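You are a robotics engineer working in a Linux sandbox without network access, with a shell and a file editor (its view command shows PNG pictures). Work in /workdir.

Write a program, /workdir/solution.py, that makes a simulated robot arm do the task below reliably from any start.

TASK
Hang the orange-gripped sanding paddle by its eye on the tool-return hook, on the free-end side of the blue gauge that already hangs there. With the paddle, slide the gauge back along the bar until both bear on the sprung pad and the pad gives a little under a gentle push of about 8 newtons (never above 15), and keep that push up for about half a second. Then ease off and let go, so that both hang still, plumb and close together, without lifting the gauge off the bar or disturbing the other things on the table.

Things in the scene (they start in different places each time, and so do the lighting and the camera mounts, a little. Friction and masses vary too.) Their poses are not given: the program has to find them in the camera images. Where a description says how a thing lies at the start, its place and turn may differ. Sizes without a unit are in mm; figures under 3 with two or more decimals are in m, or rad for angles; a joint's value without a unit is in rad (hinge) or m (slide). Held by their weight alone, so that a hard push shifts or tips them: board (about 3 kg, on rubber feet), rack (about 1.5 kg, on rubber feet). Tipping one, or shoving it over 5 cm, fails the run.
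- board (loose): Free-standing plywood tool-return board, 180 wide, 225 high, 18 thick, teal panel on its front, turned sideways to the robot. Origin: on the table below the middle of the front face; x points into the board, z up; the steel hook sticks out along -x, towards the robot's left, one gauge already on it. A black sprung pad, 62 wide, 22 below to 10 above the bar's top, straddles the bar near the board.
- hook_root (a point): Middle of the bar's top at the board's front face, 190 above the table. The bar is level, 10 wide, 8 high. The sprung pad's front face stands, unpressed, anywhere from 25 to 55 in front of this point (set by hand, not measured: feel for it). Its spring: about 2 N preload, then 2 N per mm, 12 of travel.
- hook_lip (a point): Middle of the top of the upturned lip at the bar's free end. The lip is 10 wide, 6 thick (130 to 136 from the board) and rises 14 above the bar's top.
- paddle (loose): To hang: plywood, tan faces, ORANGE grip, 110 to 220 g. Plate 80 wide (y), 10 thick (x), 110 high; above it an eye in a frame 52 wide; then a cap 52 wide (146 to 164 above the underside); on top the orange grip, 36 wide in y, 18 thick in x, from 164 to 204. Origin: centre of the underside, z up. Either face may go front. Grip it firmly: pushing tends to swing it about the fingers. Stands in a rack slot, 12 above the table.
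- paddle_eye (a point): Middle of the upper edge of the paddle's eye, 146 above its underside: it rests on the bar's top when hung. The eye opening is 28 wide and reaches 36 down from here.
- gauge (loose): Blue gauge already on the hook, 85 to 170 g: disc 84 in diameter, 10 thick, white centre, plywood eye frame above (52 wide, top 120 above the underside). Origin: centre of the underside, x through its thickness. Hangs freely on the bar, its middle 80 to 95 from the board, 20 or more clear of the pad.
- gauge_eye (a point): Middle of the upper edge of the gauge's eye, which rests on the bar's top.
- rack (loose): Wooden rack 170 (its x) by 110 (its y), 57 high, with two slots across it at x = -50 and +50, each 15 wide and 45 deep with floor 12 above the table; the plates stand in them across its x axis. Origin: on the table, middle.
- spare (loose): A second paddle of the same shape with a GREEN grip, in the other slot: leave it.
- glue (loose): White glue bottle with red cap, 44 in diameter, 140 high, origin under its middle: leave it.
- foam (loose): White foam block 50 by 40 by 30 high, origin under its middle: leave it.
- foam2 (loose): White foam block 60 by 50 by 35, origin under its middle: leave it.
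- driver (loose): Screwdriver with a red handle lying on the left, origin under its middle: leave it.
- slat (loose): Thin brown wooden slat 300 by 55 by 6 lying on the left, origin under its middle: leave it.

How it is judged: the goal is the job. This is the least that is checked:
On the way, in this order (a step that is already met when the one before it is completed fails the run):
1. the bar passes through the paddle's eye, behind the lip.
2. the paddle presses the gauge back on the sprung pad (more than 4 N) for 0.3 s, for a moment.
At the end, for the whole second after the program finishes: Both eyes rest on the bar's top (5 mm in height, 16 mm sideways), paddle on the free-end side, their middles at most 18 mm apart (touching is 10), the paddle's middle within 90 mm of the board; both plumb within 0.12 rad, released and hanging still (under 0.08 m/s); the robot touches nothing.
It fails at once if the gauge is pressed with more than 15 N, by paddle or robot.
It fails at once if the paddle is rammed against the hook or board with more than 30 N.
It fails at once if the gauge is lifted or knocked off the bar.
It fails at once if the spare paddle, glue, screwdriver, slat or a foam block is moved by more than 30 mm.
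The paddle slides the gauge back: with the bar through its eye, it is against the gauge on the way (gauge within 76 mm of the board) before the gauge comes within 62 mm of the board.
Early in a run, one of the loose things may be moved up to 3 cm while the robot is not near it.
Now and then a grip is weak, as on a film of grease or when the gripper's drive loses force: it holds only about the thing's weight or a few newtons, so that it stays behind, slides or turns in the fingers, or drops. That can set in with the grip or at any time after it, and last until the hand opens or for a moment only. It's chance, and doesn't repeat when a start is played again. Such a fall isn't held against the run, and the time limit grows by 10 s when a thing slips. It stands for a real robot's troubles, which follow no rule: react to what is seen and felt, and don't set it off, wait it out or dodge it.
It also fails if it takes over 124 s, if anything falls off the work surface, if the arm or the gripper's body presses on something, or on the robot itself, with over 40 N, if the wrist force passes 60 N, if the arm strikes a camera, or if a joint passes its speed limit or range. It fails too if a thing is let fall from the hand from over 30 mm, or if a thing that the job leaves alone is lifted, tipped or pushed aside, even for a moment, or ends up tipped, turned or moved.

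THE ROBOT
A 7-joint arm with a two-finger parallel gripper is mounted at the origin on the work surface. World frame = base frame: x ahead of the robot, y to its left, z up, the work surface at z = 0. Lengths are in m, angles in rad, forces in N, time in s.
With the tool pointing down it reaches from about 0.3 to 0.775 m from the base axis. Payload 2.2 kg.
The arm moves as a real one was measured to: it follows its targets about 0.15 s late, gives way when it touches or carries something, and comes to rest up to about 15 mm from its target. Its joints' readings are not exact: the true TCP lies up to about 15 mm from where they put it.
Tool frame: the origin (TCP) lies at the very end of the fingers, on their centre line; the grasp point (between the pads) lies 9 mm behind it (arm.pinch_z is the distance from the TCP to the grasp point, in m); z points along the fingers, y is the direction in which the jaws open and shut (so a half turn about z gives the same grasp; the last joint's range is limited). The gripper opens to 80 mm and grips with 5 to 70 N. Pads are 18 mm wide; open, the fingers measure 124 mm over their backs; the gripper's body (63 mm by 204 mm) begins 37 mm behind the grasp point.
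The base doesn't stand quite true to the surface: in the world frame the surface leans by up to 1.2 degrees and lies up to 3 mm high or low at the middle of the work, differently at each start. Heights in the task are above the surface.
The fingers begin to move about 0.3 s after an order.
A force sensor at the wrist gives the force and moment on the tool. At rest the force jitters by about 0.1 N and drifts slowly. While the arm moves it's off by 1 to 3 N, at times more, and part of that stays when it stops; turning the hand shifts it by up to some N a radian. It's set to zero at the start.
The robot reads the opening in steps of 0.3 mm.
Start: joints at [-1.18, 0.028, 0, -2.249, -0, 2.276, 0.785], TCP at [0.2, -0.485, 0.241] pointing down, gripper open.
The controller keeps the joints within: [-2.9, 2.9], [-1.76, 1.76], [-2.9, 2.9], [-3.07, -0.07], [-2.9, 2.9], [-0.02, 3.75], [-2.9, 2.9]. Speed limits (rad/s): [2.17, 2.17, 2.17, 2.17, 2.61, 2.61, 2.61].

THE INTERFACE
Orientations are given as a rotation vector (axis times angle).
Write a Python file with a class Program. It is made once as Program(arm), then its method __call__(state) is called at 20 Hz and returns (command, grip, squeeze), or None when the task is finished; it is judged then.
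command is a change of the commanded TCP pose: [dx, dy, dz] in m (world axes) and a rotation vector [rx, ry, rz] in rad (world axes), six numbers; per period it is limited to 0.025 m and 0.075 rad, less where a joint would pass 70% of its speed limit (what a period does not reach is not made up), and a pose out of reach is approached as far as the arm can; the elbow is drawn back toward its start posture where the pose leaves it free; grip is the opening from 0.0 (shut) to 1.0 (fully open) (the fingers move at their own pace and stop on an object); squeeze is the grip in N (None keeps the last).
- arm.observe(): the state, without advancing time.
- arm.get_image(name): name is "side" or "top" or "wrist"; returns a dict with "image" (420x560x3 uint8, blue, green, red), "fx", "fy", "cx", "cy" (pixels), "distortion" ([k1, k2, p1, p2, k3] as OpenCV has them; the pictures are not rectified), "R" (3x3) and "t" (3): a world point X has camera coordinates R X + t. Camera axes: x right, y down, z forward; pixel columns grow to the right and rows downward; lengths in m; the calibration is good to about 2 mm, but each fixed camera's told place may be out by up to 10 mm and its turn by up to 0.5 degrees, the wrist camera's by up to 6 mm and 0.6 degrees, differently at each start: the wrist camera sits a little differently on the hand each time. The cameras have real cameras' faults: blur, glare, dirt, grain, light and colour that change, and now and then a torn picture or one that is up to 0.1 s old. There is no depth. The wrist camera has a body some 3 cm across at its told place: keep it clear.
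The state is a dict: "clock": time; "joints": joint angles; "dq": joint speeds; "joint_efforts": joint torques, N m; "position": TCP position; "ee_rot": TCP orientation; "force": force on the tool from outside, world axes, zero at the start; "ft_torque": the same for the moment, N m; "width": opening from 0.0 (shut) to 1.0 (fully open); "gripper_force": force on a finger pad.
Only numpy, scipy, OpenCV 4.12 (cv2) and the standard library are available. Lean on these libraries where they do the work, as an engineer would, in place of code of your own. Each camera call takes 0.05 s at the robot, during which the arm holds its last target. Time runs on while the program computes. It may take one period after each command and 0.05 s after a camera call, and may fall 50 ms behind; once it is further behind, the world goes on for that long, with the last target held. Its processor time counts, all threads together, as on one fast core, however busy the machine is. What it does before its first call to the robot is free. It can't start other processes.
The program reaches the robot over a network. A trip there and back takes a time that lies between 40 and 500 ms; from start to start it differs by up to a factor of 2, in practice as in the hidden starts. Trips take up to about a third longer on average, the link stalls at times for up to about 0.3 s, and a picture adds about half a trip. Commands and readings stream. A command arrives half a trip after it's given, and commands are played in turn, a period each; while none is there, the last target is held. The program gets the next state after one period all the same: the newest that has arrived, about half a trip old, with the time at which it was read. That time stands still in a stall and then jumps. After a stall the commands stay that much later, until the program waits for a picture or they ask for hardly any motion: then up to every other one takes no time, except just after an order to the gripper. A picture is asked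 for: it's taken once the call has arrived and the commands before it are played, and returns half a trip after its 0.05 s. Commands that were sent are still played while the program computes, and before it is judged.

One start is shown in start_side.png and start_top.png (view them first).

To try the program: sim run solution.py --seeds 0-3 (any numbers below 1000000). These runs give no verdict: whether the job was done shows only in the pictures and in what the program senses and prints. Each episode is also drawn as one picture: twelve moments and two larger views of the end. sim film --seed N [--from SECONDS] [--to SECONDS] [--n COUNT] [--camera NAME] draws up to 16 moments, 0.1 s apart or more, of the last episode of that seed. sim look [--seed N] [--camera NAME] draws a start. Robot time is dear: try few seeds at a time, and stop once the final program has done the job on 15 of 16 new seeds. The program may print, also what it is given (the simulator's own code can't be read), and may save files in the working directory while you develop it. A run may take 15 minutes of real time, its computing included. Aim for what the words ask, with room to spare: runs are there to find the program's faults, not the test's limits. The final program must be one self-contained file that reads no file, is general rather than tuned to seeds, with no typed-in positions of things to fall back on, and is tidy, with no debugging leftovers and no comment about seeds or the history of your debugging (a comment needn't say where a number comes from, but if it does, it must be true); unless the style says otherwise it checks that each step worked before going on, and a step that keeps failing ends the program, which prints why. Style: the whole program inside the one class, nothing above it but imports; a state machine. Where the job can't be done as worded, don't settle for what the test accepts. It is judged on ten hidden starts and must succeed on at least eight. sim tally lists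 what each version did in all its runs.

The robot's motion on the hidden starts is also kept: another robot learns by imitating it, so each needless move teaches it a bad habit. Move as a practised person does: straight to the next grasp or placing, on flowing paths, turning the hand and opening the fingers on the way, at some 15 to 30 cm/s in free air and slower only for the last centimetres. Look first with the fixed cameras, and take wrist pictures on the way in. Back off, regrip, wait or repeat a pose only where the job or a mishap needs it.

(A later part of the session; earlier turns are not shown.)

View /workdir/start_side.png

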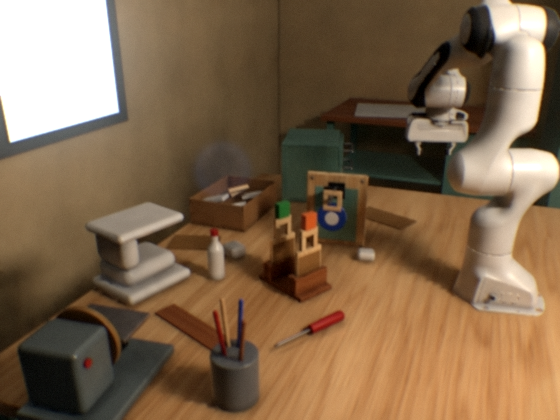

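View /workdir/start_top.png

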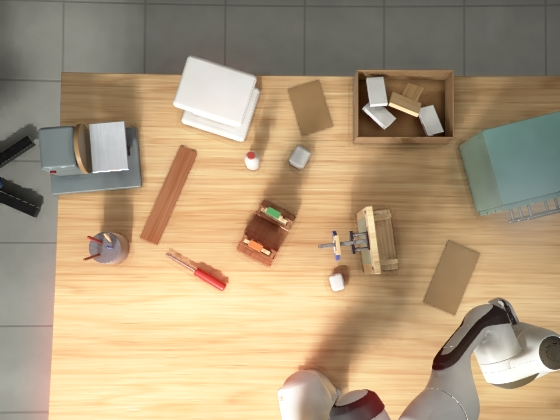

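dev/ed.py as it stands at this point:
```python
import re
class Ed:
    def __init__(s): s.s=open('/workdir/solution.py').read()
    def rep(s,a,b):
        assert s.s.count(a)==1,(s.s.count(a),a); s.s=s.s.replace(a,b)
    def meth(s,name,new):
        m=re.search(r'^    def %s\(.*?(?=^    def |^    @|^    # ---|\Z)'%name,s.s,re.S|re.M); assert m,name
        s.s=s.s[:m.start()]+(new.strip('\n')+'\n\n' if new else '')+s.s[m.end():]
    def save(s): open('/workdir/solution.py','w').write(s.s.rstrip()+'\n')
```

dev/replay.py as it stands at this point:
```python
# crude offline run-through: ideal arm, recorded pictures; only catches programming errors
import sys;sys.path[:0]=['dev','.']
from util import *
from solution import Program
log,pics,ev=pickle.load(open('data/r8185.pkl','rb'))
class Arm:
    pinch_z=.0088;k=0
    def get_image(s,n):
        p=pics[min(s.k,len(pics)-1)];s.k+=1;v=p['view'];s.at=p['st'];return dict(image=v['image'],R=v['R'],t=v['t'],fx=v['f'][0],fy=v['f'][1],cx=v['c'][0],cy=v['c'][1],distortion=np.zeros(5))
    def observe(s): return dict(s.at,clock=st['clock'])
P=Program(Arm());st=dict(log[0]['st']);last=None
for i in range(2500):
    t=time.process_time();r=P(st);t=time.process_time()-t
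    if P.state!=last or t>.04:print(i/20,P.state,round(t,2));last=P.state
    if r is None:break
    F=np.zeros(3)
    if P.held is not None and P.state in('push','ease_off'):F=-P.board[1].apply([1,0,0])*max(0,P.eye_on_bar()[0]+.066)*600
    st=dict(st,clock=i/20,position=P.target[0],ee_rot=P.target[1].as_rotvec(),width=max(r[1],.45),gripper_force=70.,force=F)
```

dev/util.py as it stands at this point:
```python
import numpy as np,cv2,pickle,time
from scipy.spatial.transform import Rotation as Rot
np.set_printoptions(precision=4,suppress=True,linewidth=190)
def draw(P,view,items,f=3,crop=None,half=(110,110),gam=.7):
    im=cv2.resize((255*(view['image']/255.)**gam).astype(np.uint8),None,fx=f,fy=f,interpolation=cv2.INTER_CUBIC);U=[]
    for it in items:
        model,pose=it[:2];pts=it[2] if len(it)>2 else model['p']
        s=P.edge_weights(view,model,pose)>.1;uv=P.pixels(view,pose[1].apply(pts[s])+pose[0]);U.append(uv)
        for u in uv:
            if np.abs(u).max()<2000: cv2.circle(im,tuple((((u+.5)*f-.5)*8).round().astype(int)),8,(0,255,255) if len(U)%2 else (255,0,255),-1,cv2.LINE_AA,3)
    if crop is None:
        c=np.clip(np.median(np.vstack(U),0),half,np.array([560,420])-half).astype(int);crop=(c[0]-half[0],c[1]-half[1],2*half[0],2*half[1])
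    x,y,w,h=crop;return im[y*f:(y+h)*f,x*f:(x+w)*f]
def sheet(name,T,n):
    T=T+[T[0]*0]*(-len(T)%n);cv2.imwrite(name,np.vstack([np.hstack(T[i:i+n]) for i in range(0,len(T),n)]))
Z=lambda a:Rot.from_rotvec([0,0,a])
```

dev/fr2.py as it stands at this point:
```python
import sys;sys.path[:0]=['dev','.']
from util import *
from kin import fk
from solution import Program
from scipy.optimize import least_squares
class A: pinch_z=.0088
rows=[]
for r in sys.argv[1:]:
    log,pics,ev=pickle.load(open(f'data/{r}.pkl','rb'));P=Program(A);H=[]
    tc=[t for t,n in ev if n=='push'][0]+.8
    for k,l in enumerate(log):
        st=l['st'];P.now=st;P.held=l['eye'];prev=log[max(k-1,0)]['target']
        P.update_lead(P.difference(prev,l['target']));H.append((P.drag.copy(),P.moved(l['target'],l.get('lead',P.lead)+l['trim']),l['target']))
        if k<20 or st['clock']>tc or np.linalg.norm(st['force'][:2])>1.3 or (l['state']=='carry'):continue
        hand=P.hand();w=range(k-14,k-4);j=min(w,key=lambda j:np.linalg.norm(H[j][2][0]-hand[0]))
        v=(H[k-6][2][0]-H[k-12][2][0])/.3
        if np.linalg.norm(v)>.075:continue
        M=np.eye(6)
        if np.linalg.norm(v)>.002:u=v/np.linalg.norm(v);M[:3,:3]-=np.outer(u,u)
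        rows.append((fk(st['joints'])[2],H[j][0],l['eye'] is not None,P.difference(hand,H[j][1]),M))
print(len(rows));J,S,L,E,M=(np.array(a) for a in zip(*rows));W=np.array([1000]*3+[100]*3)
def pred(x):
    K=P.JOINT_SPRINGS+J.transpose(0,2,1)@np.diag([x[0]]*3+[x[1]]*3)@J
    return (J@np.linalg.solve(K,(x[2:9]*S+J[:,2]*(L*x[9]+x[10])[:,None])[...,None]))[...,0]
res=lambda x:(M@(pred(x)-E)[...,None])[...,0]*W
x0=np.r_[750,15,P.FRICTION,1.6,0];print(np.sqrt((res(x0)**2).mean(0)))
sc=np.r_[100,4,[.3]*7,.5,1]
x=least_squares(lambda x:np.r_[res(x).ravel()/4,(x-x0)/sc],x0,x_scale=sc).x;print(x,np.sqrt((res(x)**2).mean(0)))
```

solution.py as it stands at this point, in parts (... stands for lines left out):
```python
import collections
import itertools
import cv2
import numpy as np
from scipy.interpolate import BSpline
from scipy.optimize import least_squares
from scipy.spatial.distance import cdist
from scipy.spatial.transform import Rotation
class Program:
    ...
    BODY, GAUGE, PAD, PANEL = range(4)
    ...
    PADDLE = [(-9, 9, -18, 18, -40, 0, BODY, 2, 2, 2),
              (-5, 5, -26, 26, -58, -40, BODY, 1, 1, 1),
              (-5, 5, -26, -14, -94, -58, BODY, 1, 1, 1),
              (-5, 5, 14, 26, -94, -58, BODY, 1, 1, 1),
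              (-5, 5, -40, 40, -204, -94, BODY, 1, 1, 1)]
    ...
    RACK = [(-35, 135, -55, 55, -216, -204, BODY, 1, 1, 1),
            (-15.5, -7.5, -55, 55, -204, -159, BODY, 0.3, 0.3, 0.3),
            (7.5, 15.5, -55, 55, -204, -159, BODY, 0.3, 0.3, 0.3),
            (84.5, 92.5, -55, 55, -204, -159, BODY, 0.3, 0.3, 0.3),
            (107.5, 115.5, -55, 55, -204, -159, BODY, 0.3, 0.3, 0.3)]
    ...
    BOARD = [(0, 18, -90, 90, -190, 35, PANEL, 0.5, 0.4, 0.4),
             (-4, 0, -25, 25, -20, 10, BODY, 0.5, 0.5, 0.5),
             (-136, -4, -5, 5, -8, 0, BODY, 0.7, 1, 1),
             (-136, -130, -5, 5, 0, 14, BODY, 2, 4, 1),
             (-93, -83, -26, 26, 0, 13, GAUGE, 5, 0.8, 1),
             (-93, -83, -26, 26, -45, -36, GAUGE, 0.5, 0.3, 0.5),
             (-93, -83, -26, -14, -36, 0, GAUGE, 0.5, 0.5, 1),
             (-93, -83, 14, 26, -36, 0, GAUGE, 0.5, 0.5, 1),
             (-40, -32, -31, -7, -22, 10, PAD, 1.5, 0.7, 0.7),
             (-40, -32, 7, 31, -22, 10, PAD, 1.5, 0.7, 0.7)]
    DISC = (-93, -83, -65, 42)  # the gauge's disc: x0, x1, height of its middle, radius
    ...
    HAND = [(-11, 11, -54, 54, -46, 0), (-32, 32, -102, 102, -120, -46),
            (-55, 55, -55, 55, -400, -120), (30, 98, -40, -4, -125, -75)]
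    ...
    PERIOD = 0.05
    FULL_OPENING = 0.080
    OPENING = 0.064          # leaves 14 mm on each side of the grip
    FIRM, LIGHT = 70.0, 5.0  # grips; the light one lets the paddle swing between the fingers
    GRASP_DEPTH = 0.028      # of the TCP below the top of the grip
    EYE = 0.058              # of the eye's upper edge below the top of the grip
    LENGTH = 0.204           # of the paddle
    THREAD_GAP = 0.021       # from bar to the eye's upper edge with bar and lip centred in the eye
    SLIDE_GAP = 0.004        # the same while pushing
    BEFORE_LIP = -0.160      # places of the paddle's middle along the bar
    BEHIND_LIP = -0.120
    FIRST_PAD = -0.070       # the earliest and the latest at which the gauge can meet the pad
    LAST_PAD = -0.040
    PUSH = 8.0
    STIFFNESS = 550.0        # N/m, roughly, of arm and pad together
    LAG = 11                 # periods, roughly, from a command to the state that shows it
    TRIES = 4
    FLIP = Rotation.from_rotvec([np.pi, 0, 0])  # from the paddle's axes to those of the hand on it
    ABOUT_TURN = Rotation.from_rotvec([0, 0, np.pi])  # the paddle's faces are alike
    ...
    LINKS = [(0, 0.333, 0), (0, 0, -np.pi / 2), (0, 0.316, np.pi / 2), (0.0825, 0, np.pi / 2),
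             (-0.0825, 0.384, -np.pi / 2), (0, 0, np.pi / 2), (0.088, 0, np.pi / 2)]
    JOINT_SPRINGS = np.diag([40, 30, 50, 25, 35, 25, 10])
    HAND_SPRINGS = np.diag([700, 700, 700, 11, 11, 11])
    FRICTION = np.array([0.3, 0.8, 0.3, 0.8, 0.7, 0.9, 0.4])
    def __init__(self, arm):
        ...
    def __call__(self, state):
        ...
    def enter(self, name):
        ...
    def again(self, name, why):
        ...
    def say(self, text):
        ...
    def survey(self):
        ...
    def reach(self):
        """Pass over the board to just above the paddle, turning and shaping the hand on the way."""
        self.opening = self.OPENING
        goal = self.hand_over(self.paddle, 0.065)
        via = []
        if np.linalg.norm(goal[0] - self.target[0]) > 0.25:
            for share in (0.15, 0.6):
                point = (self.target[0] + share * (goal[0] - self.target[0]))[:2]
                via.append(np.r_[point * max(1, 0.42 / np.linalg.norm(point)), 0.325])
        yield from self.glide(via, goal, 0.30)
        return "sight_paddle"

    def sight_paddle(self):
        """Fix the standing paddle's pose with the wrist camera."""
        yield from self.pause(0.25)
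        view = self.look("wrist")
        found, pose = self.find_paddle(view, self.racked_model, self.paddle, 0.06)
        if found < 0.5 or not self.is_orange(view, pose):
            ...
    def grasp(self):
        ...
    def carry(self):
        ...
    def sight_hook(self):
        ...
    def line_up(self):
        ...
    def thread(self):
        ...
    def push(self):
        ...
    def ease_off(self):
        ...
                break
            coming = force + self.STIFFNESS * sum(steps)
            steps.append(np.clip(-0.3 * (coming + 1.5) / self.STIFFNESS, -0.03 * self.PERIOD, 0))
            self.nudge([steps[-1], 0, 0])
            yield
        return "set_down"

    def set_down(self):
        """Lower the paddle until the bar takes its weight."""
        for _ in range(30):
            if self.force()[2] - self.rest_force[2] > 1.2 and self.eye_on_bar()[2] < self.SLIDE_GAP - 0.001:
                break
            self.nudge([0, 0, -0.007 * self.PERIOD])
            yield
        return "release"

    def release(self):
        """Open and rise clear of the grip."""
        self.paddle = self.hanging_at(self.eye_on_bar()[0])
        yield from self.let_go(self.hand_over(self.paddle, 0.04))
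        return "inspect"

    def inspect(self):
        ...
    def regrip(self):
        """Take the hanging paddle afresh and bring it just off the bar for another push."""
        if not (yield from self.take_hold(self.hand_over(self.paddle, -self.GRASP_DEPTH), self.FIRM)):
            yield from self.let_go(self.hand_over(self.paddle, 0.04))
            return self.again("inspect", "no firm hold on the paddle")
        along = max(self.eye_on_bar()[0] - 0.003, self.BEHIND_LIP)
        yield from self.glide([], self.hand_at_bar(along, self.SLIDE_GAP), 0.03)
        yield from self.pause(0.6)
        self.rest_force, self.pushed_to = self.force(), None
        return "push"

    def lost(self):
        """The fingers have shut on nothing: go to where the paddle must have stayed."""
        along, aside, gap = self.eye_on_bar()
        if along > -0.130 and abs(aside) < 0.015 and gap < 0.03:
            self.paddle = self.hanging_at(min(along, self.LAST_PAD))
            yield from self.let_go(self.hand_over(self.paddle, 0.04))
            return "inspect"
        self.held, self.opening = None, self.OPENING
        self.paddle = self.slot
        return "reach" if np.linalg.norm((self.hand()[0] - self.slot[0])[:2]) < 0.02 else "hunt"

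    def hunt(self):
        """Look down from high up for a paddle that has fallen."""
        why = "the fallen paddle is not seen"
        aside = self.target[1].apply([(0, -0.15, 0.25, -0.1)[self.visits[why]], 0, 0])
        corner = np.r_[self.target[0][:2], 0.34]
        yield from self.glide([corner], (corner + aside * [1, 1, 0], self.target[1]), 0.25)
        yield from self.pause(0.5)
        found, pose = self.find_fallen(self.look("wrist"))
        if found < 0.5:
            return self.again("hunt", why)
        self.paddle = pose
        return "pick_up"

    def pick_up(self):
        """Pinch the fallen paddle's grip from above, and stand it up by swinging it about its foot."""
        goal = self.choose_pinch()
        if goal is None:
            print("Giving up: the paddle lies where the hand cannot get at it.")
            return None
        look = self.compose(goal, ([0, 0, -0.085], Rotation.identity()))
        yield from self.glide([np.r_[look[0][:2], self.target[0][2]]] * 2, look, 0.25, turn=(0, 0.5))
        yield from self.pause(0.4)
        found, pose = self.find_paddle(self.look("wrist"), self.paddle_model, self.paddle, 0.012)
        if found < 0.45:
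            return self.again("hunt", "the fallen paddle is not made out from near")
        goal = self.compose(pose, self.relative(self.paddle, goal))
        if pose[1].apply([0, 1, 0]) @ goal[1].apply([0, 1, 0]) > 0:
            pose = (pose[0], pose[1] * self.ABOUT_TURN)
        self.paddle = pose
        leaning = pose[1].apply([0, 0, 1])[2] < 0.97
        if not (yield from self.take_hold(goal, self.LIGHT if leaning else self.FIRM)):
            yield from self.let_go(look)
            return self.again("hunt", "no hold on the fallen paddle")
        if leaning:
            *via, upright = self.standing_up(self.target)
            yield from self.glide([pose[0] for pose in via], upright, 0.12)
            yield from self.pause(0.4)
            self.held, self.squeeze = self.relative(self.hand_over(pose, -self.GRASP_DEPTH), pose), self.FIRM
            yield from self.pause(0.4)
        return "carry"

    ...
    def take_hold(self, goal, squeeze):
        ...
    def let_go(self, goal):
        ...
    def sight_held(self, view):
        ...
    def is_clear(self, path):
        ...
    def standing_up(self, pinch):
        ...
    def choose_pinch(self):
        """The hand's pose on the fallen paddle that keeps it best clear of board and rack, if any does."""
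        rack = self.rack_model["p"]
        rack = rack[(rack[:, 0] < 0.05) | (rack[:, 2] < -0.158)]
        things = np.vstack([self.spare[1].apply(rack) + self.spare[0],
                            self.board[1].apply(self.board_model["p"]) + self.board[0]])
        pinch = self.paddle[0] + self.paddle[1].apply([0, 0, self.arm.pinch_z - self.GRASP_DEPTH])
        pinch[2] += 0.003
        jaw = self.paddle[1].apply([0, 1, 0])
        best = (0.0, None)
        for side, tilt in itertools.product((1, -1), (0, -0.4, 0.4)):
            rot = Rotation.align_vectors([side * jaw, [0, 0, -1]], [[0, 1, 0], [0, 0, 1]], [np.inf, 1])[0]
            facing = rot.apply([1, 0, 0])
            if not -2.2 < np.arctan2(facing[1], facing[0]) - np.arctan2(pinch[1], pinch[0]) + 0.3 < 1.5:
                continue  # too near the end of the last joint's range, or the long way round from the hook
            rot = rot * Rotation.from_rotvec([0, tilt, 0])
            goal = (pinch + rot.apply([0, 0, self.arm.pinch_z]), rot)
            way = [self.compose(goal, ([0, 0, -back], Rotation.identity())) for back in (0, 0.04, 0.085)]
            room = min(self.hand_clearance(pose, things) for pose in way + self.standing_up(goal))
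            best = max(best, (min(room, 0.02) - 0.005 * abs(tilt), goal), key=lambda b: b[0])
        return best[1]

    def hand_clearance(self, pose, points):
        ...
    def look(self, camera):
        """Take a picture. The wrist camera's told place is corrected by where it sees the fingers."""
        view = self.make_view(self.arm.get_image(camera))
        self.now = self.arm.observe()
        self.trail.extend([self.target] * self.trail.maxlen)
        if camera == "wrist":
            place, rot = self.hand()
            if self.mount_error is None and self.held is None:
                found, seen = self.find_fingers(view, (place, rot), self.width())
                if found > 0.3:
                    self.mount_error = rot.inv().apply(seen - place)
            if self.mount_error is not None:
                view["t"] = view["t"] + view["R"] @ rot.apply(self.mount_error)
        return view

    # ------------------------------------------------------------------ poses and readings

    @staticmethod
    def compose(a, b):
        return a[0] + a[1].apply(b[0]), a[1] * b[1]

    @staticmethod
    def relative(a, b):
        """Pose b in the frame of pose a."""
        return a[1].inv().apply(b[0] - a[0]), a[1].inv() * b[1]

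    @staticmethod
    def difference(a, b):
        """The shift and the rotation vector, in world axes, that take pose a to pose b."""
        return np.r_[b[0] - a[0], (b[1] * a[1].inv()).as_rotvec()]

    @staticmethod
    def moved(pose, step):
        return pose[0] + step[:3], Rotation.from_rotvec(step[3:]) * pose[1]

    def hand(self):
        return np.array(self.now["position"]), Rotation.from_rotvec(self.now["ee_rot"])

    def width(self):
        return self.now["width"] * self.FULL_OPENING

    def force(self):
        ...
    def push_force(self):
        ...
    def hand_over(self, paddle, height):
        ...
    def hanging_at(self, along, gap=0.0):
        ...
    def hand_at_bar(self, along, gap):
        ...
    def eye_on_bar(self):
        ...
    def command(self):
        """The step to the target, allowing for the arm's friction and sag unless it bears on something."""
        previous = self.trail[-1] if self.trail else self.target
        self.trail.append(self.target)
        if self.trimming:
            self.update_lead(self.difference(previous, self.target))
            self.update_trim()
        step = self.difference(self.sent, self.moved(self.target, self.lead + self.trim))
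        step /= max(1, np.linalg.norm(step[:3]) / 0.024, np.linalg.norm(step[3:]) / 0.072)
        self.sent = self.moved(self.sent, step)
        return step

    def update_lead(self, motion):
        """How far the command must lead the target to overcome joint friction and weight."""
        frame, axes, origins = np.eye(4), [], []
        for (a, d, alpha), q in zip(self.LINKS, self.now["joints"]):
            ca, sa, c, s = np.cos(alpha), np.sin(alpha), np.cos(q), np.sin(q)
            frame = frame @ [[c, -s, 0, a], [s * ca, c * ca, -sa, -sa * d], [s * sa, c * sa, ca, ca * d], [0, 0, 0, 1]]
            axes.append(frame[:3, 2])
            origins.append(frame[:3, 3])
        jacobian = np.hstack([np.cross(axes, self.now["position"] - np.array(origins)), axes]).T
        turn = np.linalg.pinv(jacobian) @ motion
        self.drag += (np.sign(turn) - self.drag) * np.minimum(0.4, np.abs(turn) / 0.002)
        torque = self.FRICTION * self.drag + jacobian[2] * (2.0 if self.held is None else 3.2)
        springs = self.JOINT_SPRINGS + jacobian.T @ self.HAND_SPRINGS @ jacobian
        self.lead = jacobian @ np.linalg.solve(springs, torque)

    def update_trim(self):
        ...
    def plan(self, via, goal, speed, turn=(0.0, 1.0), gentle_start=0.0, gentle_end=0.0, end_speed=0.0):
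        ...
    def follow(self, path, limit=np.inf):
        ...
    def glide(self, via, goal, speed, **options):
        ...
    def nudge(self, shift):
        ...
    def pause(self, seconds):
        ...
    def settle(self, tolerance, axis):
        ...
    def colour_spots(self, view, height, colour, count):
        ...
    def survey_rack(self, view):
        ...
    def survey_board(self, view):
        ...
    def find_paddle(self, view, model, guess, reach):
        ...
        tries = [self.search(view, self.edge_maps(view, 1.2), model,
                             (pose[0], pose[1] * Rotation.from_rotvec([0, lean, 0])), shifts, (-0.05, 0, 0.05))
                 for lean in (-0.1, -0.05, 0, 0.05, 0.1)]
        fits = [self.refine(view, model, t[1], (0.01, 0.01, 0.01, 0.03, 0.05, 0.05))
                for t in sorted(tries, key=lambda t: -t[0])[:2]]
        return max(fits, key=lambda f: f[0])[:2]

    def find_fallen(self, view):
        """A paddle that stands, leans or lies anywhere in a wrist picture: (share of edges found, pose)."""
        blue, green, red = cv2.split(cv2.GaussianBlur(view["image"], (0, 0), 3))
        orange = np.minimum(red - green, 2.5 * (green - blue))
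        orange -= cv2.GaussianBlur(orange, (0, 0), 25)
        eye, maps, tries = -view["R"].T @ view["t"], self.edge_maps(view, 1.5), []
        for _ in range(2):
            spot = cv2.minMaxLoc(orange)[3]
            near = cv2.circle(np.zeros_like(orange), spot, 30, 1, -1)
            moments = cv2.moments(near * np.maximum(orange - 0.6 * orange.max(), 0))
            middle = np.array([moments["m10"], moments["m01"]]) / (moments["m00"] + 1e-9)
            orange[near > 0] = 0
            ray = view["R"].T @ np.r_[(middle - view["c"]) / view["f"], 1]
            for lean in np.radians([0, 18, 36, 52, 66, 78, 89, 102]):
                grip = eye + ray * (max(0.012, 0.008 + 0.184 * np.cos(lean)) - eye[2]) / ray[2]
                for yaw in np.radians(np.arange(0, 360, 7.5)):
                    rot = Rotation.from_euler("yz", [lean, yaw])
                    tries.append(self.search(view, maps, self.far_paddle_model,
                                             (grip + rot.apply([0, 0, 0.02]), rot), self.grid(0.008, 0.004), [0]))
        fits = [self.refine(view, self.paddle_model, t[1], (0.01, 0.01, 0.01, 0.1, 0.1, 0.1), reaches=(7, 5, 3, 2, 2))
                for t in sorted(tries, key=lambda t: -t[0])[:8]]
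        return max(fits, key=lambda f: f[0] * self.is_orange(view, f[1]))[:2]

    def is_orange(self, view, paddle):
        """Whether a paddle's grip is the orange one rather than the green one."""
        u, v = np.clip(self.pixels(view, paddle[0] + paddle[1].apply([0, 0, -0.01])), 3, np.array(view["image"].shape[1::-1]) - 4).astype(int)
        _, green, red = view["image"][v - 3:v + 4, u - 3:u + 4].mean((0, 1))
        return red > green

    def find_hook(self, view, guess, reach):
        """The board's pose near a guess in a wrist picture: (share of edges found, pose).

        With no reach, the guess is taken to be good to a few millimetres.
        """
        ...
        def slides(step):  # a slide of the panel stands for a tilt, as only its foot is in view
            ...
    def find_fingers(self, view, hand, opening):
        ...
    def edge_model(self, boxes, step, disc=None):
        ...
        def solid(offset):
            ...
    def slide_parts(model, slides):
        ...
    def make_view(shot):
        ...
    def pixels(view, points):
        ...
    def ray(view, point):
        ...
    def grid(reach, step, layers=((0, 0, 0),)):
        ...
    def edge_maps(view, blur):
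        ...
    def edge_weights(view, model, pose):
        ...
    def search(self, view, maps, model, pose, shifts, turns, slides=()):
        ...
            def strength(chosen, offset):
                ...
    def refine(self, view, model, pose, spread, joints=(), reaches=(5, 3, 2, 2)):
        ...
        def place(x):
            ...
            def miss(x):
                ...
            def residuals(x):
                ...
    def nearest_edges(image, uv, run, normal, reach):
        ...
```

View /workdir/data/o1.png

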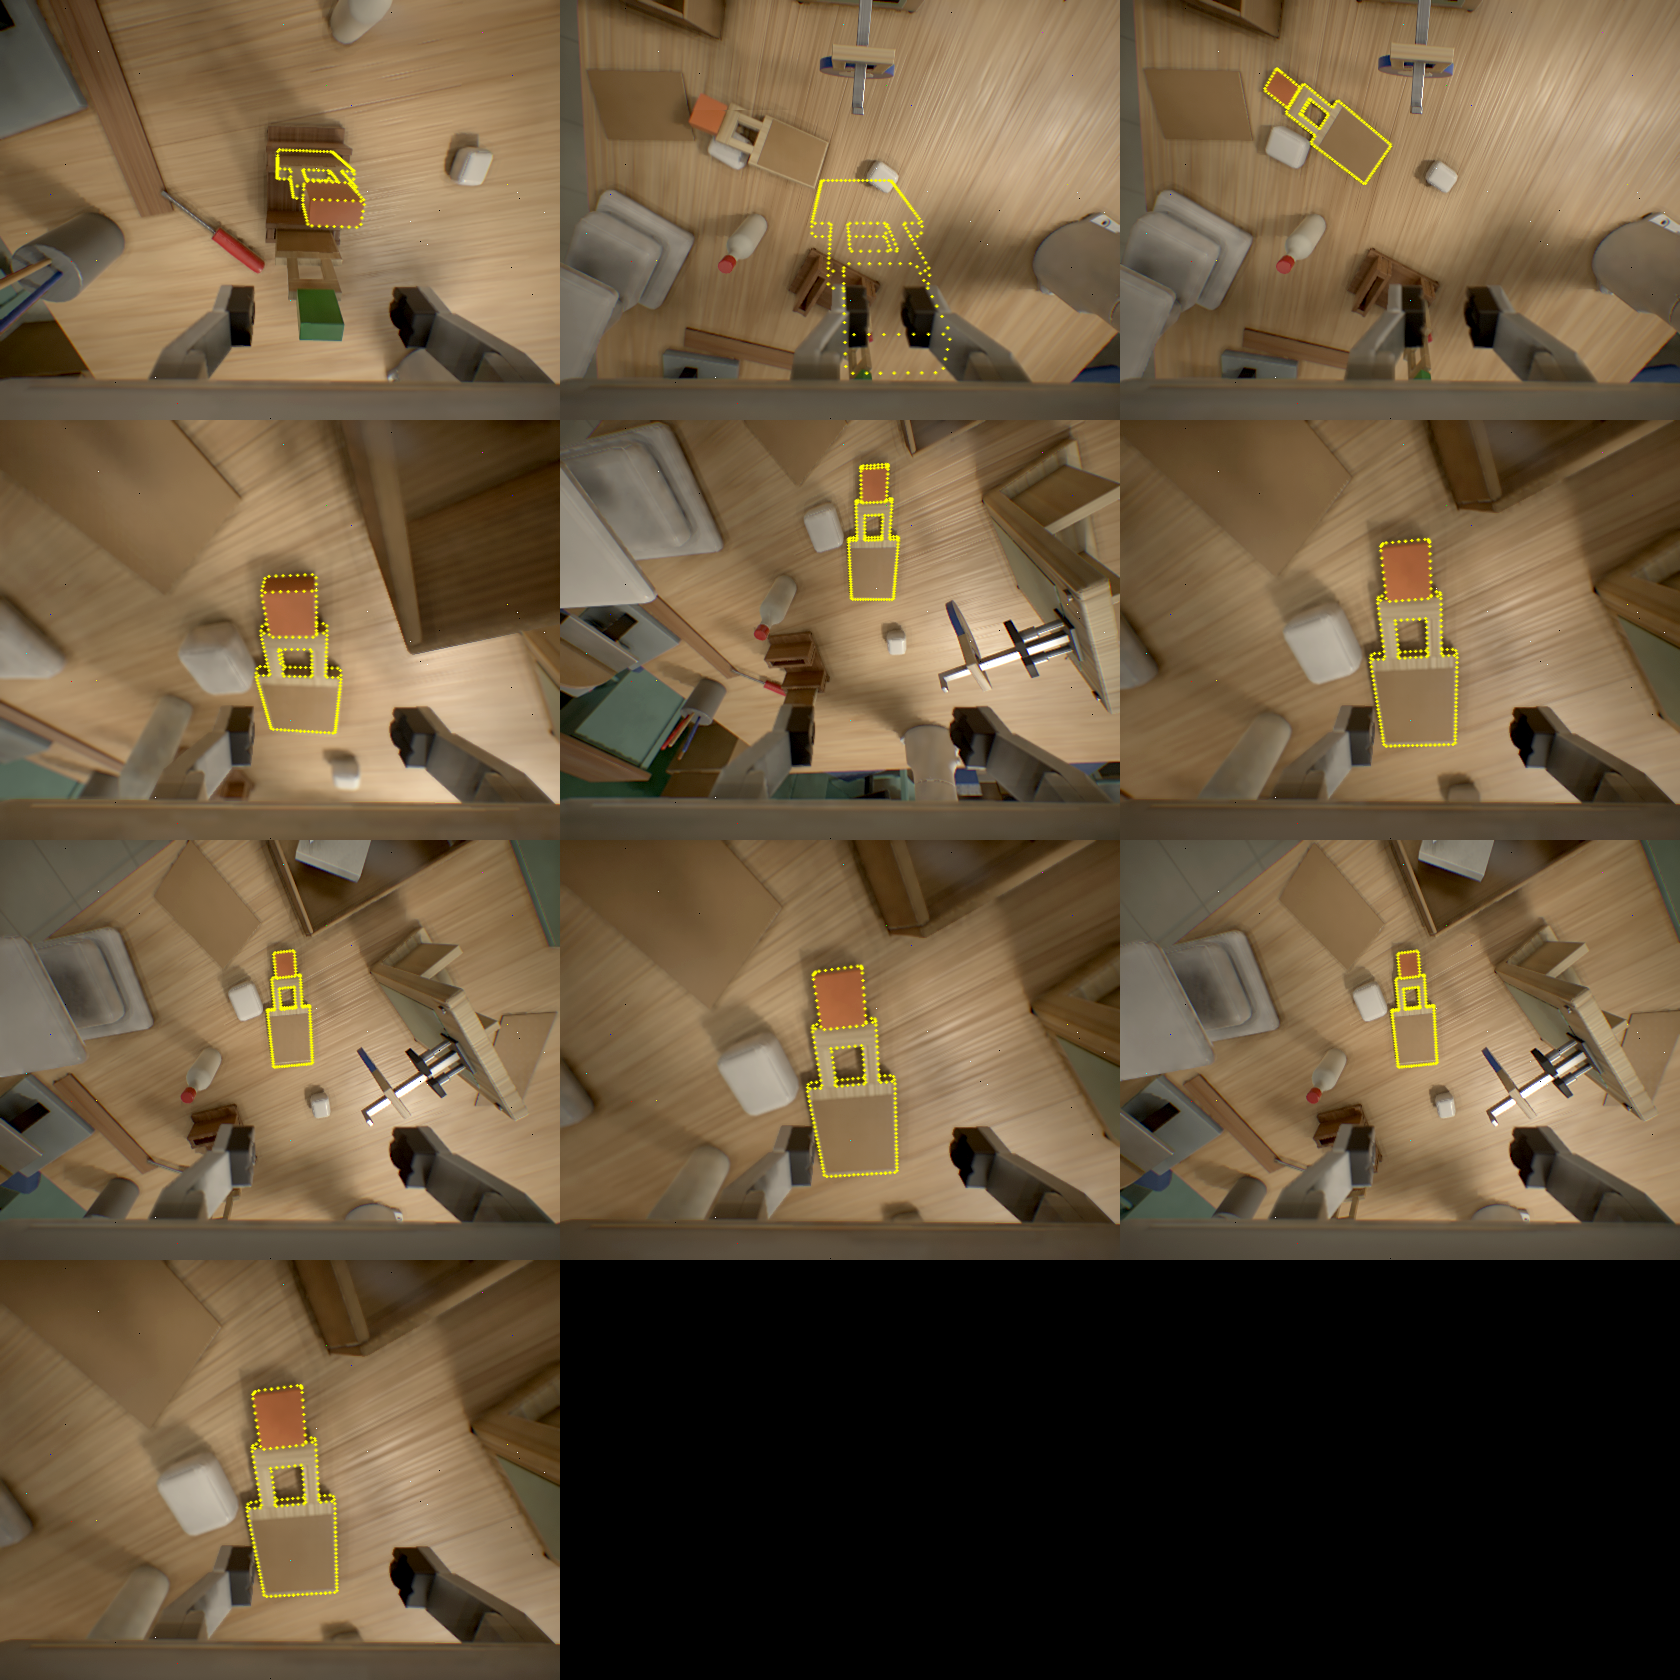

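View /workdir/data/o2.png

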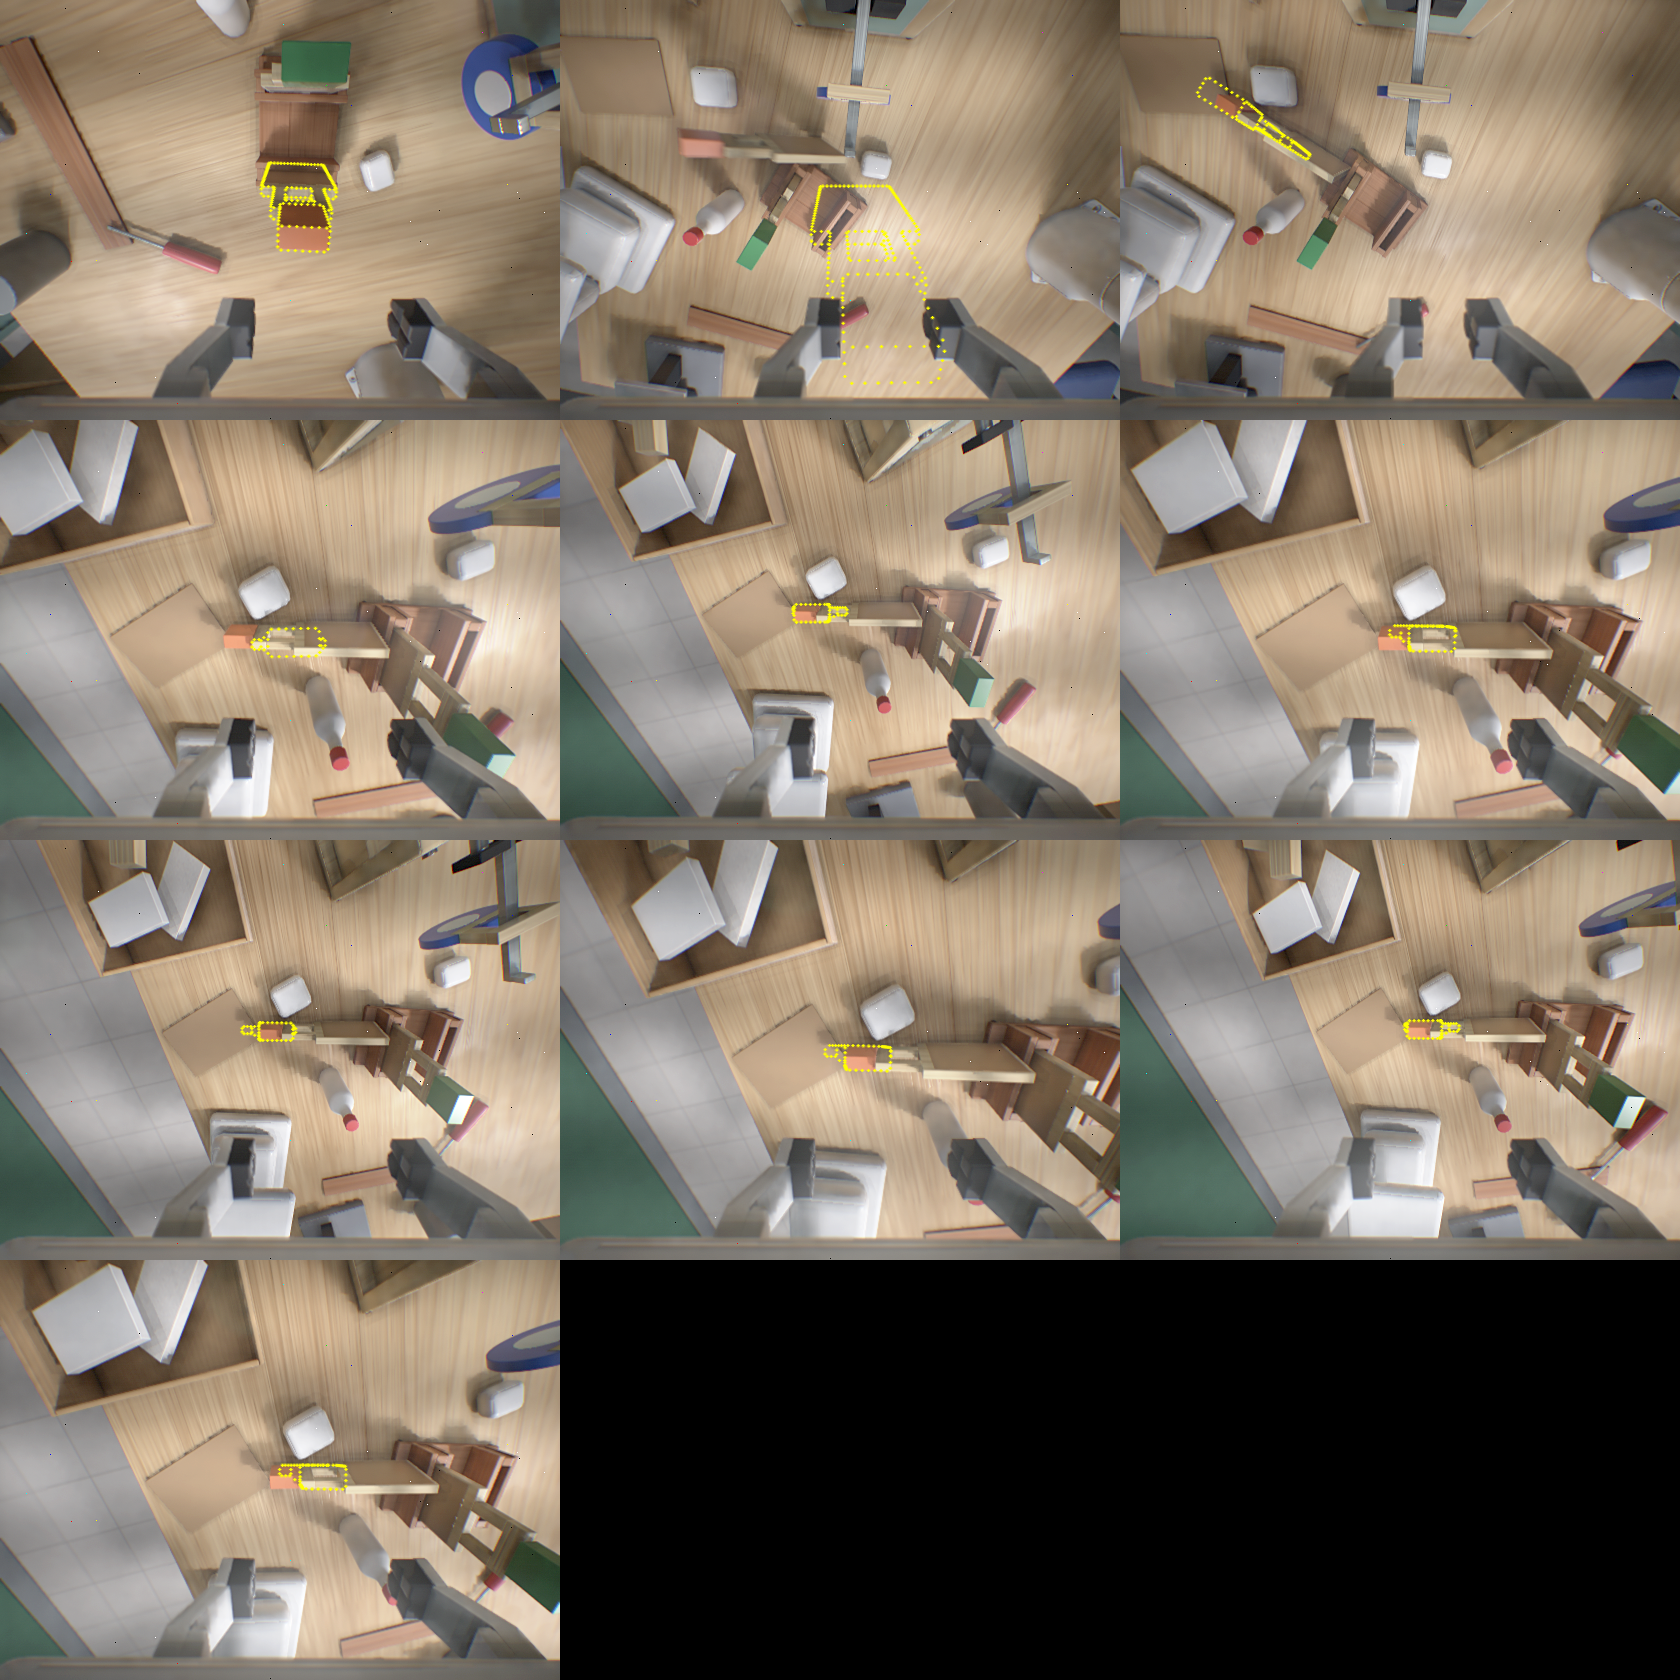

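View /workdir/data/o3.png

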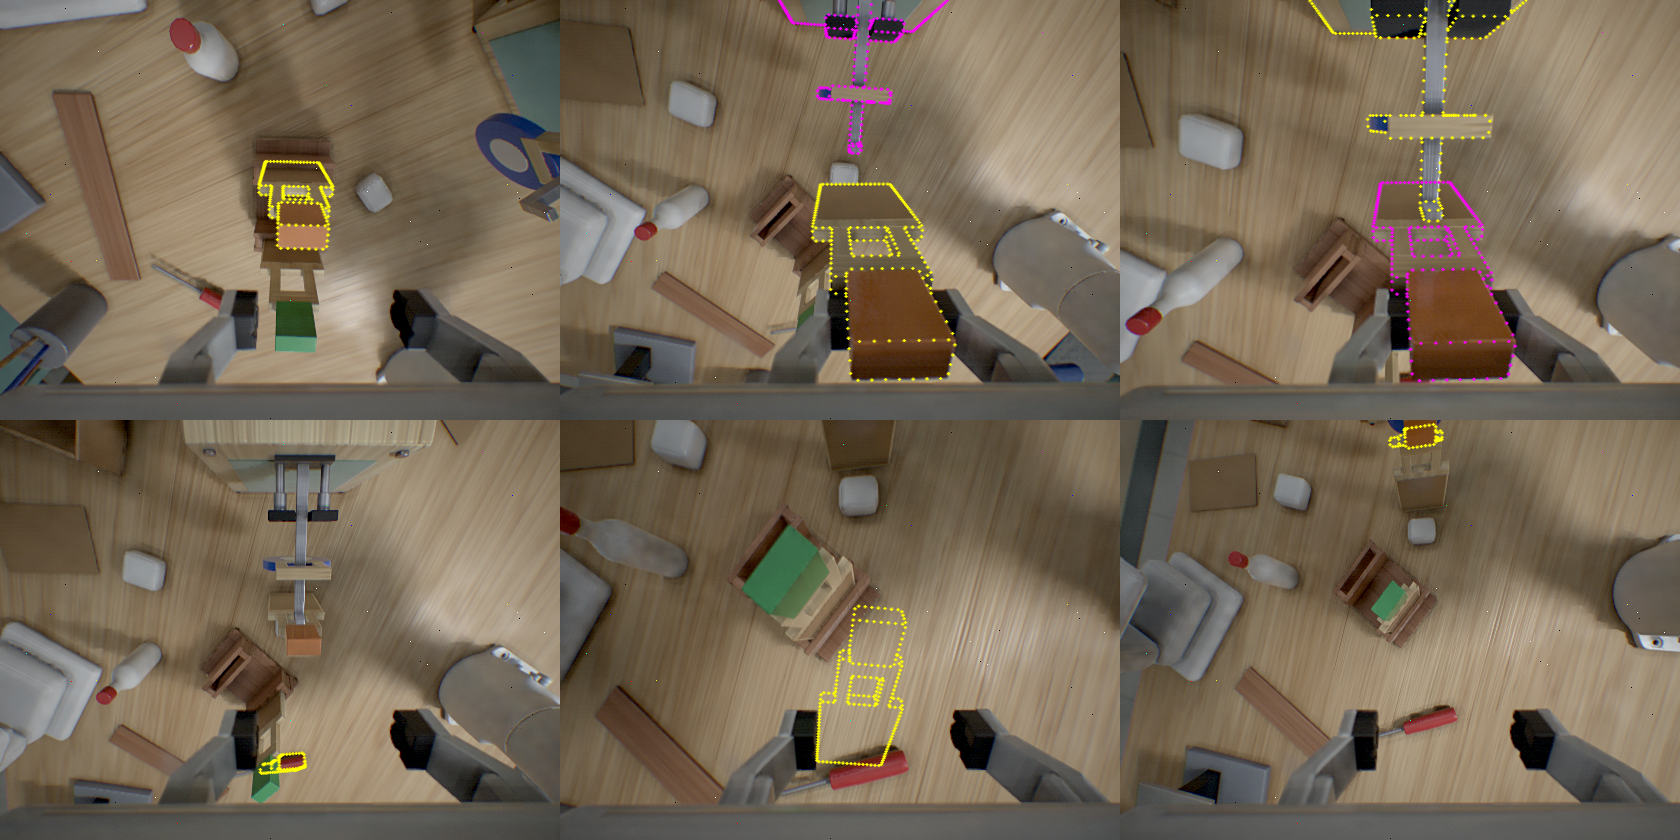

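```bash
cd /workdir; python3 - <<'E'
import sys;sys.path.insert(0,'dev')
from ed import Ed
e=Ed()
e.meth("set_down",'''
    def set_down(self):
        """Lower the paddle until the bar takes its weight."""
        for _ in range(30):
            borne = self.force()[2] - self.rest_force[2]
            if borne > (1.2 if self.eye_on_bar()[2] < self.SLIDE_GAP - 0.001 else 2.5):
                break
            self.nudge([0, 0, -0.007 * self.PERIOD])
            yield
        return "release"
''')
e.rep("if along > -0.130 and abs(aside) < 0.015 and gap < 0.03:","if along > -0.148 and abs(aside) < 0.015 and gap < 0.03:")
e.rep('''        along = max(self.eye_on_bar()[0] - 0.003, self.BEHIND_LIP)
        yield from self.glide([], self.hand_at_bar(along, self.SLIDE_GAP), 0.03)
''','''        along, _, gap = self.eye_on_bar()
        along = max(along - 0.003, self.BEHIND_LIP)
        over_lip = self.hand_at_bar(along, max(gap, 0) + self.SLIDE_GAP)[0]
        yield from self.glide([over_lip] * 2, self.hand_at_bar(along, self.SLIDE_GAP), 0.03)
''')
e.rep('''        step /= max(1, np.linalg.norm(step[:3]) / 0.024, np.linalg.norm(step[3:]) / 0.072)
''','''        step /= max(1, np.linalg.norm(step[:3]) / 0.024, np.linalg.norm(step[3:]) / 0.072,
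                    np.abs(np.linalg.pinv(jacobian) @ step).max() / (self.JOINT_SPEED * self.PERIOD))
''')
e.rep('''        if self.trimming:
            self.update_lead(self.difference(previous, self.target))''','''        jacobian = self.jacobian()
        if self.trimming:
            self.update_lead(jacobian, self.difference(previous, self.target))''')
e.rep('''    def update_lead(self, motion):
        """How far the command must lead the target to overcome joint friction and weight."""
''','''    def jacobian(self):
''')
e.rep('''        jacobian = np.hstack([np.cross(axes, self.now["position"] - np.array(origins)), axes]).T
''','''        return np.hstack([np.cross(axes, self.now["position"] - np.array(origins)), axes]).T

    def update_lead(self, jacobian, motion):
        """How far the command must lead the target to overcome joint friction and weight."""
''')
e.rep("    TRIES = 4\n","    JOINT_SPEED = 1.35       # rad/s, below what the controller would cut short\n    TRIES = 4\n")
e.rep('''        self.trail.extend([self.target] * self.trail.maxlen)
''','''        stray = self.difference(self.hand(), self.target)
        if np.linalg.norm(stray[:3]) > 0.018 or np.linalg.norm(stray[3:]) > 0.08:
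            self.target = self.hand()  # the controller has cut some steps short: go on from here
            self.sent, self.trim = self.moved(self.target, self.lead), np.zeros(6)
        self.trail.extend([self.target] * self.trail.maxlen)
''')
e.meth("hunt",'''
    def hunt(self):
        """Look down from high up for a paddle that has fallen, from a new place at each try."""
        why = "the fallen paddle is not seen"
        facing = self.target[1].apply([1, 0, 0])
        rot = Rotation.from_rotvec([0, 0, np.arctan2(facing[1], facing[0])]) * self.FLIP
        corner = self.aloft(self.target[0])
        goal = self.aloft(corner + rot.apply([(0, -0.15, 0.25, -0.05)[self.visits[why]], 0, 0]))
        yield from self.glide([corner], (goal, rot), 0.2, turn=(0.4, 1))
        yield from self.pause(0.8)
        found, pose = self.find_fallen(self.look("wrist"))
        if found < 0.55:
            return self.again("hunt", why)
        self.paddle = pose
        return "pick_up"
''')
e.rep("self.glide([np.r_[look[0][:2], self.target[0][2]]] * 2, look, 0.25, turn=(0, 0.5))","self.glide([self.aloft(look[0])] * 2, look, 0.18, turn=(0, 0.6))")
e.rep('''    def hand(self):''','''    @staticmethod
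    def aloft(place):
        """A point above all things, as nearly over a place as is well within reach."""
        radius = np.linalg.norm(place[:2])
        return np.r_[place[:2] * np.clip(radius, 0.35, 0.69) / radius, 0.32]

    def hand(self):''')
e.rep('''            room = min(''','''            if not 0.3 < np.linalg.norm(self.compose(goal, ([0, 0, -0.22], rot))[0][:2]) < 0.77:
                continue  # the wrist cannot get there
            room = min(''')
e.meth("find_fallen",'''
    def find_fallen(self, view):
        """A paddle that stands, leans or lies anywhere in a wrist picture: (share of edges found, pose)."""
        blue, green, red = cv2.split(cv2.GaussianBlur(view["image"], (0, 0), 3))
        orange = np.minimum(red - green, 2.5 * (green - blue))
        orange -= cv2.GaussianBlur(orange, (0, 0), 25)
        eye, maps, tries = -view["R"].T @ view["t"], self.edge_maps(view, 1.5), []

        def shows_face(place, rot):  # seen edge on, the shape would fit almost anything
            return abs(self.ray(view, place) @ rot.apply([1, 0, 0])) > 0.25

        for _ in range(2):
            near = cv2.circle(np.zeros_like(orange), cv2.minMaxLoc(orange)[3], 30, 1, -1)
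            moments = cv2.moments(near * np.maximum(orange - 0.6 * orange.max(), 0))
            middle = np.array([moments["m10"], moments["m01"]]) / (moments["m00"] + 1e-9)
            orange[near > 0] = 0
            ray = view["R"].T @ np.r_[(middle - view["c"]) / view["f"], 1]
            for lean, yaw in itertools.product((0, 18, 36, 52, 66, 78, 89, 102), np.arange(0, 360, 7.5)):
                rot = Rotation.from_euler("yz", [lean, yaw], degrees=True)
                height = max(0.012, 0.008 + 0.184 * np.cos(np.radians(lean)))
                top = eye + ray * (height - eye[2]) / ray[2] + rot.apply([0, 0, 0.02])
                if shows_face(top, rot):
                    tries.append(self.search(view, maps, self.far_paddle_model, (top, rot),
                                             self.grid(0.008, 0.004), [0]))
        fits = [self.refine(view, self.paddle_model, t[1], (0.01, 0.01, 0.01, 0.1, 0.1, 0.1), reaches=(7, 5, 3, 2, 2))
                for t in sorted(tries, key=lambda t: -t[0])[:8]]
        return max(((found * self.is_orange(view, pose) * shows_face(*pose), pose) for found, pose, _ in fits),
                   key=lambda f: f[0])
''')
e.rep('''        _, green, red = view''','''        blue, green, red = view''')
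e.rep("return red > green","return red > green > blue")
e.rep("Whether a paddle's grip is the orange one rather than the green one.","Whether the picture is orange where a paddle's grip would be, rather than green or red.")
e.save()
E
sed -i 's/P.update_lead(P.difference/P.update_lead(P.jacobian(),P.difference/' dev/fr2.py
OMP_NUM_THREADS=1 python3 dev/replay.py | head -14 | tail -4
cat > dev/t9.py <<'E'
import sys;sys.path[:0]=['dev','.']
from util import *
from solution import Program
P=Program(None)
for r in ('r18909','r18911','r21413'):
    for p in pickle.load(open(f'data/{r}.pkl','rb'))[1]:
        if p['state']=='hunt':
            v=dict(p['view'],maps={});v['image']=v['image'].astype(np.float32);f,po=P.find_fallen(v);print(r,round(f,2),po[0],po[1].apply([0,0,1]))
import glob
for r in sorted(glob.glob('data/r*.pkl')):
    for p in pickle.load(open(r,'rb'))[1]:
        if p['state'] in('sight_paddle','inspect') and p['fits']:
            v=p['view'];po=p['fits'][0][1][1];u,w=P.pixels(v,po[0]+po[1].apply([0,0,-.01])).astype(int);print(v['image'][w-3:w+4,u-3:u+4].mean((0,1)).round(),end='')
E
OMP_NUM_THREADS=1 python3 dev/t9.py
```

```text
10.5 push 0.0
13.0 s: pushed with 7.5 N.
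13.05 ease_off 0.0
13.25 set_down 0.0
r18909 0.84 [ 0.7369 -0.093   0.0173] [ 0.9308 -0.3644  0.0287]
r18909 0.84 [ 0.7348 -0.1066  0.0161] [ 0.9185 -0.395   0.0162]
r18909 0.9 [ 0.7365 -0.1049  0.0108] [ 0.9164 -0.3953 -0.0627]
r18909 0.9 [ 0.7362 -0.1047  0.0104] [ 0.9164 -0.3955 -0.0609]
r18911 0.35 [0.7172 0.2379 0.0063] [-0.8384  0.4979 -0.2217]
r18911 0.46 [ 0.7741 -0.0014  0.0078] [ 0.9972 -0.0661 -0.0346]
r18911 0.46 [ 0.7648 -0.0047  0.0081] [ 0.9759 -0.1512 -0.1572]
r18911 0.42 [0.7701 0.0167 0.0091] [ 0.9617 -0.2726 -0.0285]
r21413 0.45 [0.3831 0.1256 0.2019] [ 0.1506 -0.2958  0.9433]
r21413 0.57 [ 0.4313 -0.0501  0.1981] [-0.0677  0.3135  0.9472]
[116. 137. 216.][124. 141. 218.][ 84. 128. 213.][ 76. 120. 200.][ 83. 123. 221.][ 98. 124. 201.][ 44.  83. 149.][ 42.  69. 120.][ 31.  58. 118.][ 63.  93. 170.][ 61.  96. 157.][ 68.  84. 126.][27. 48. 94.][ 68.  97. 166.][ 63.  94. 160.][ 73. 126. 219.][103. 146. 236.][ 71. 116. 212.][ 88. 125. 205.][ 58.  98. 176.][ 93. 128. 212.][105. 122. 181.]
```

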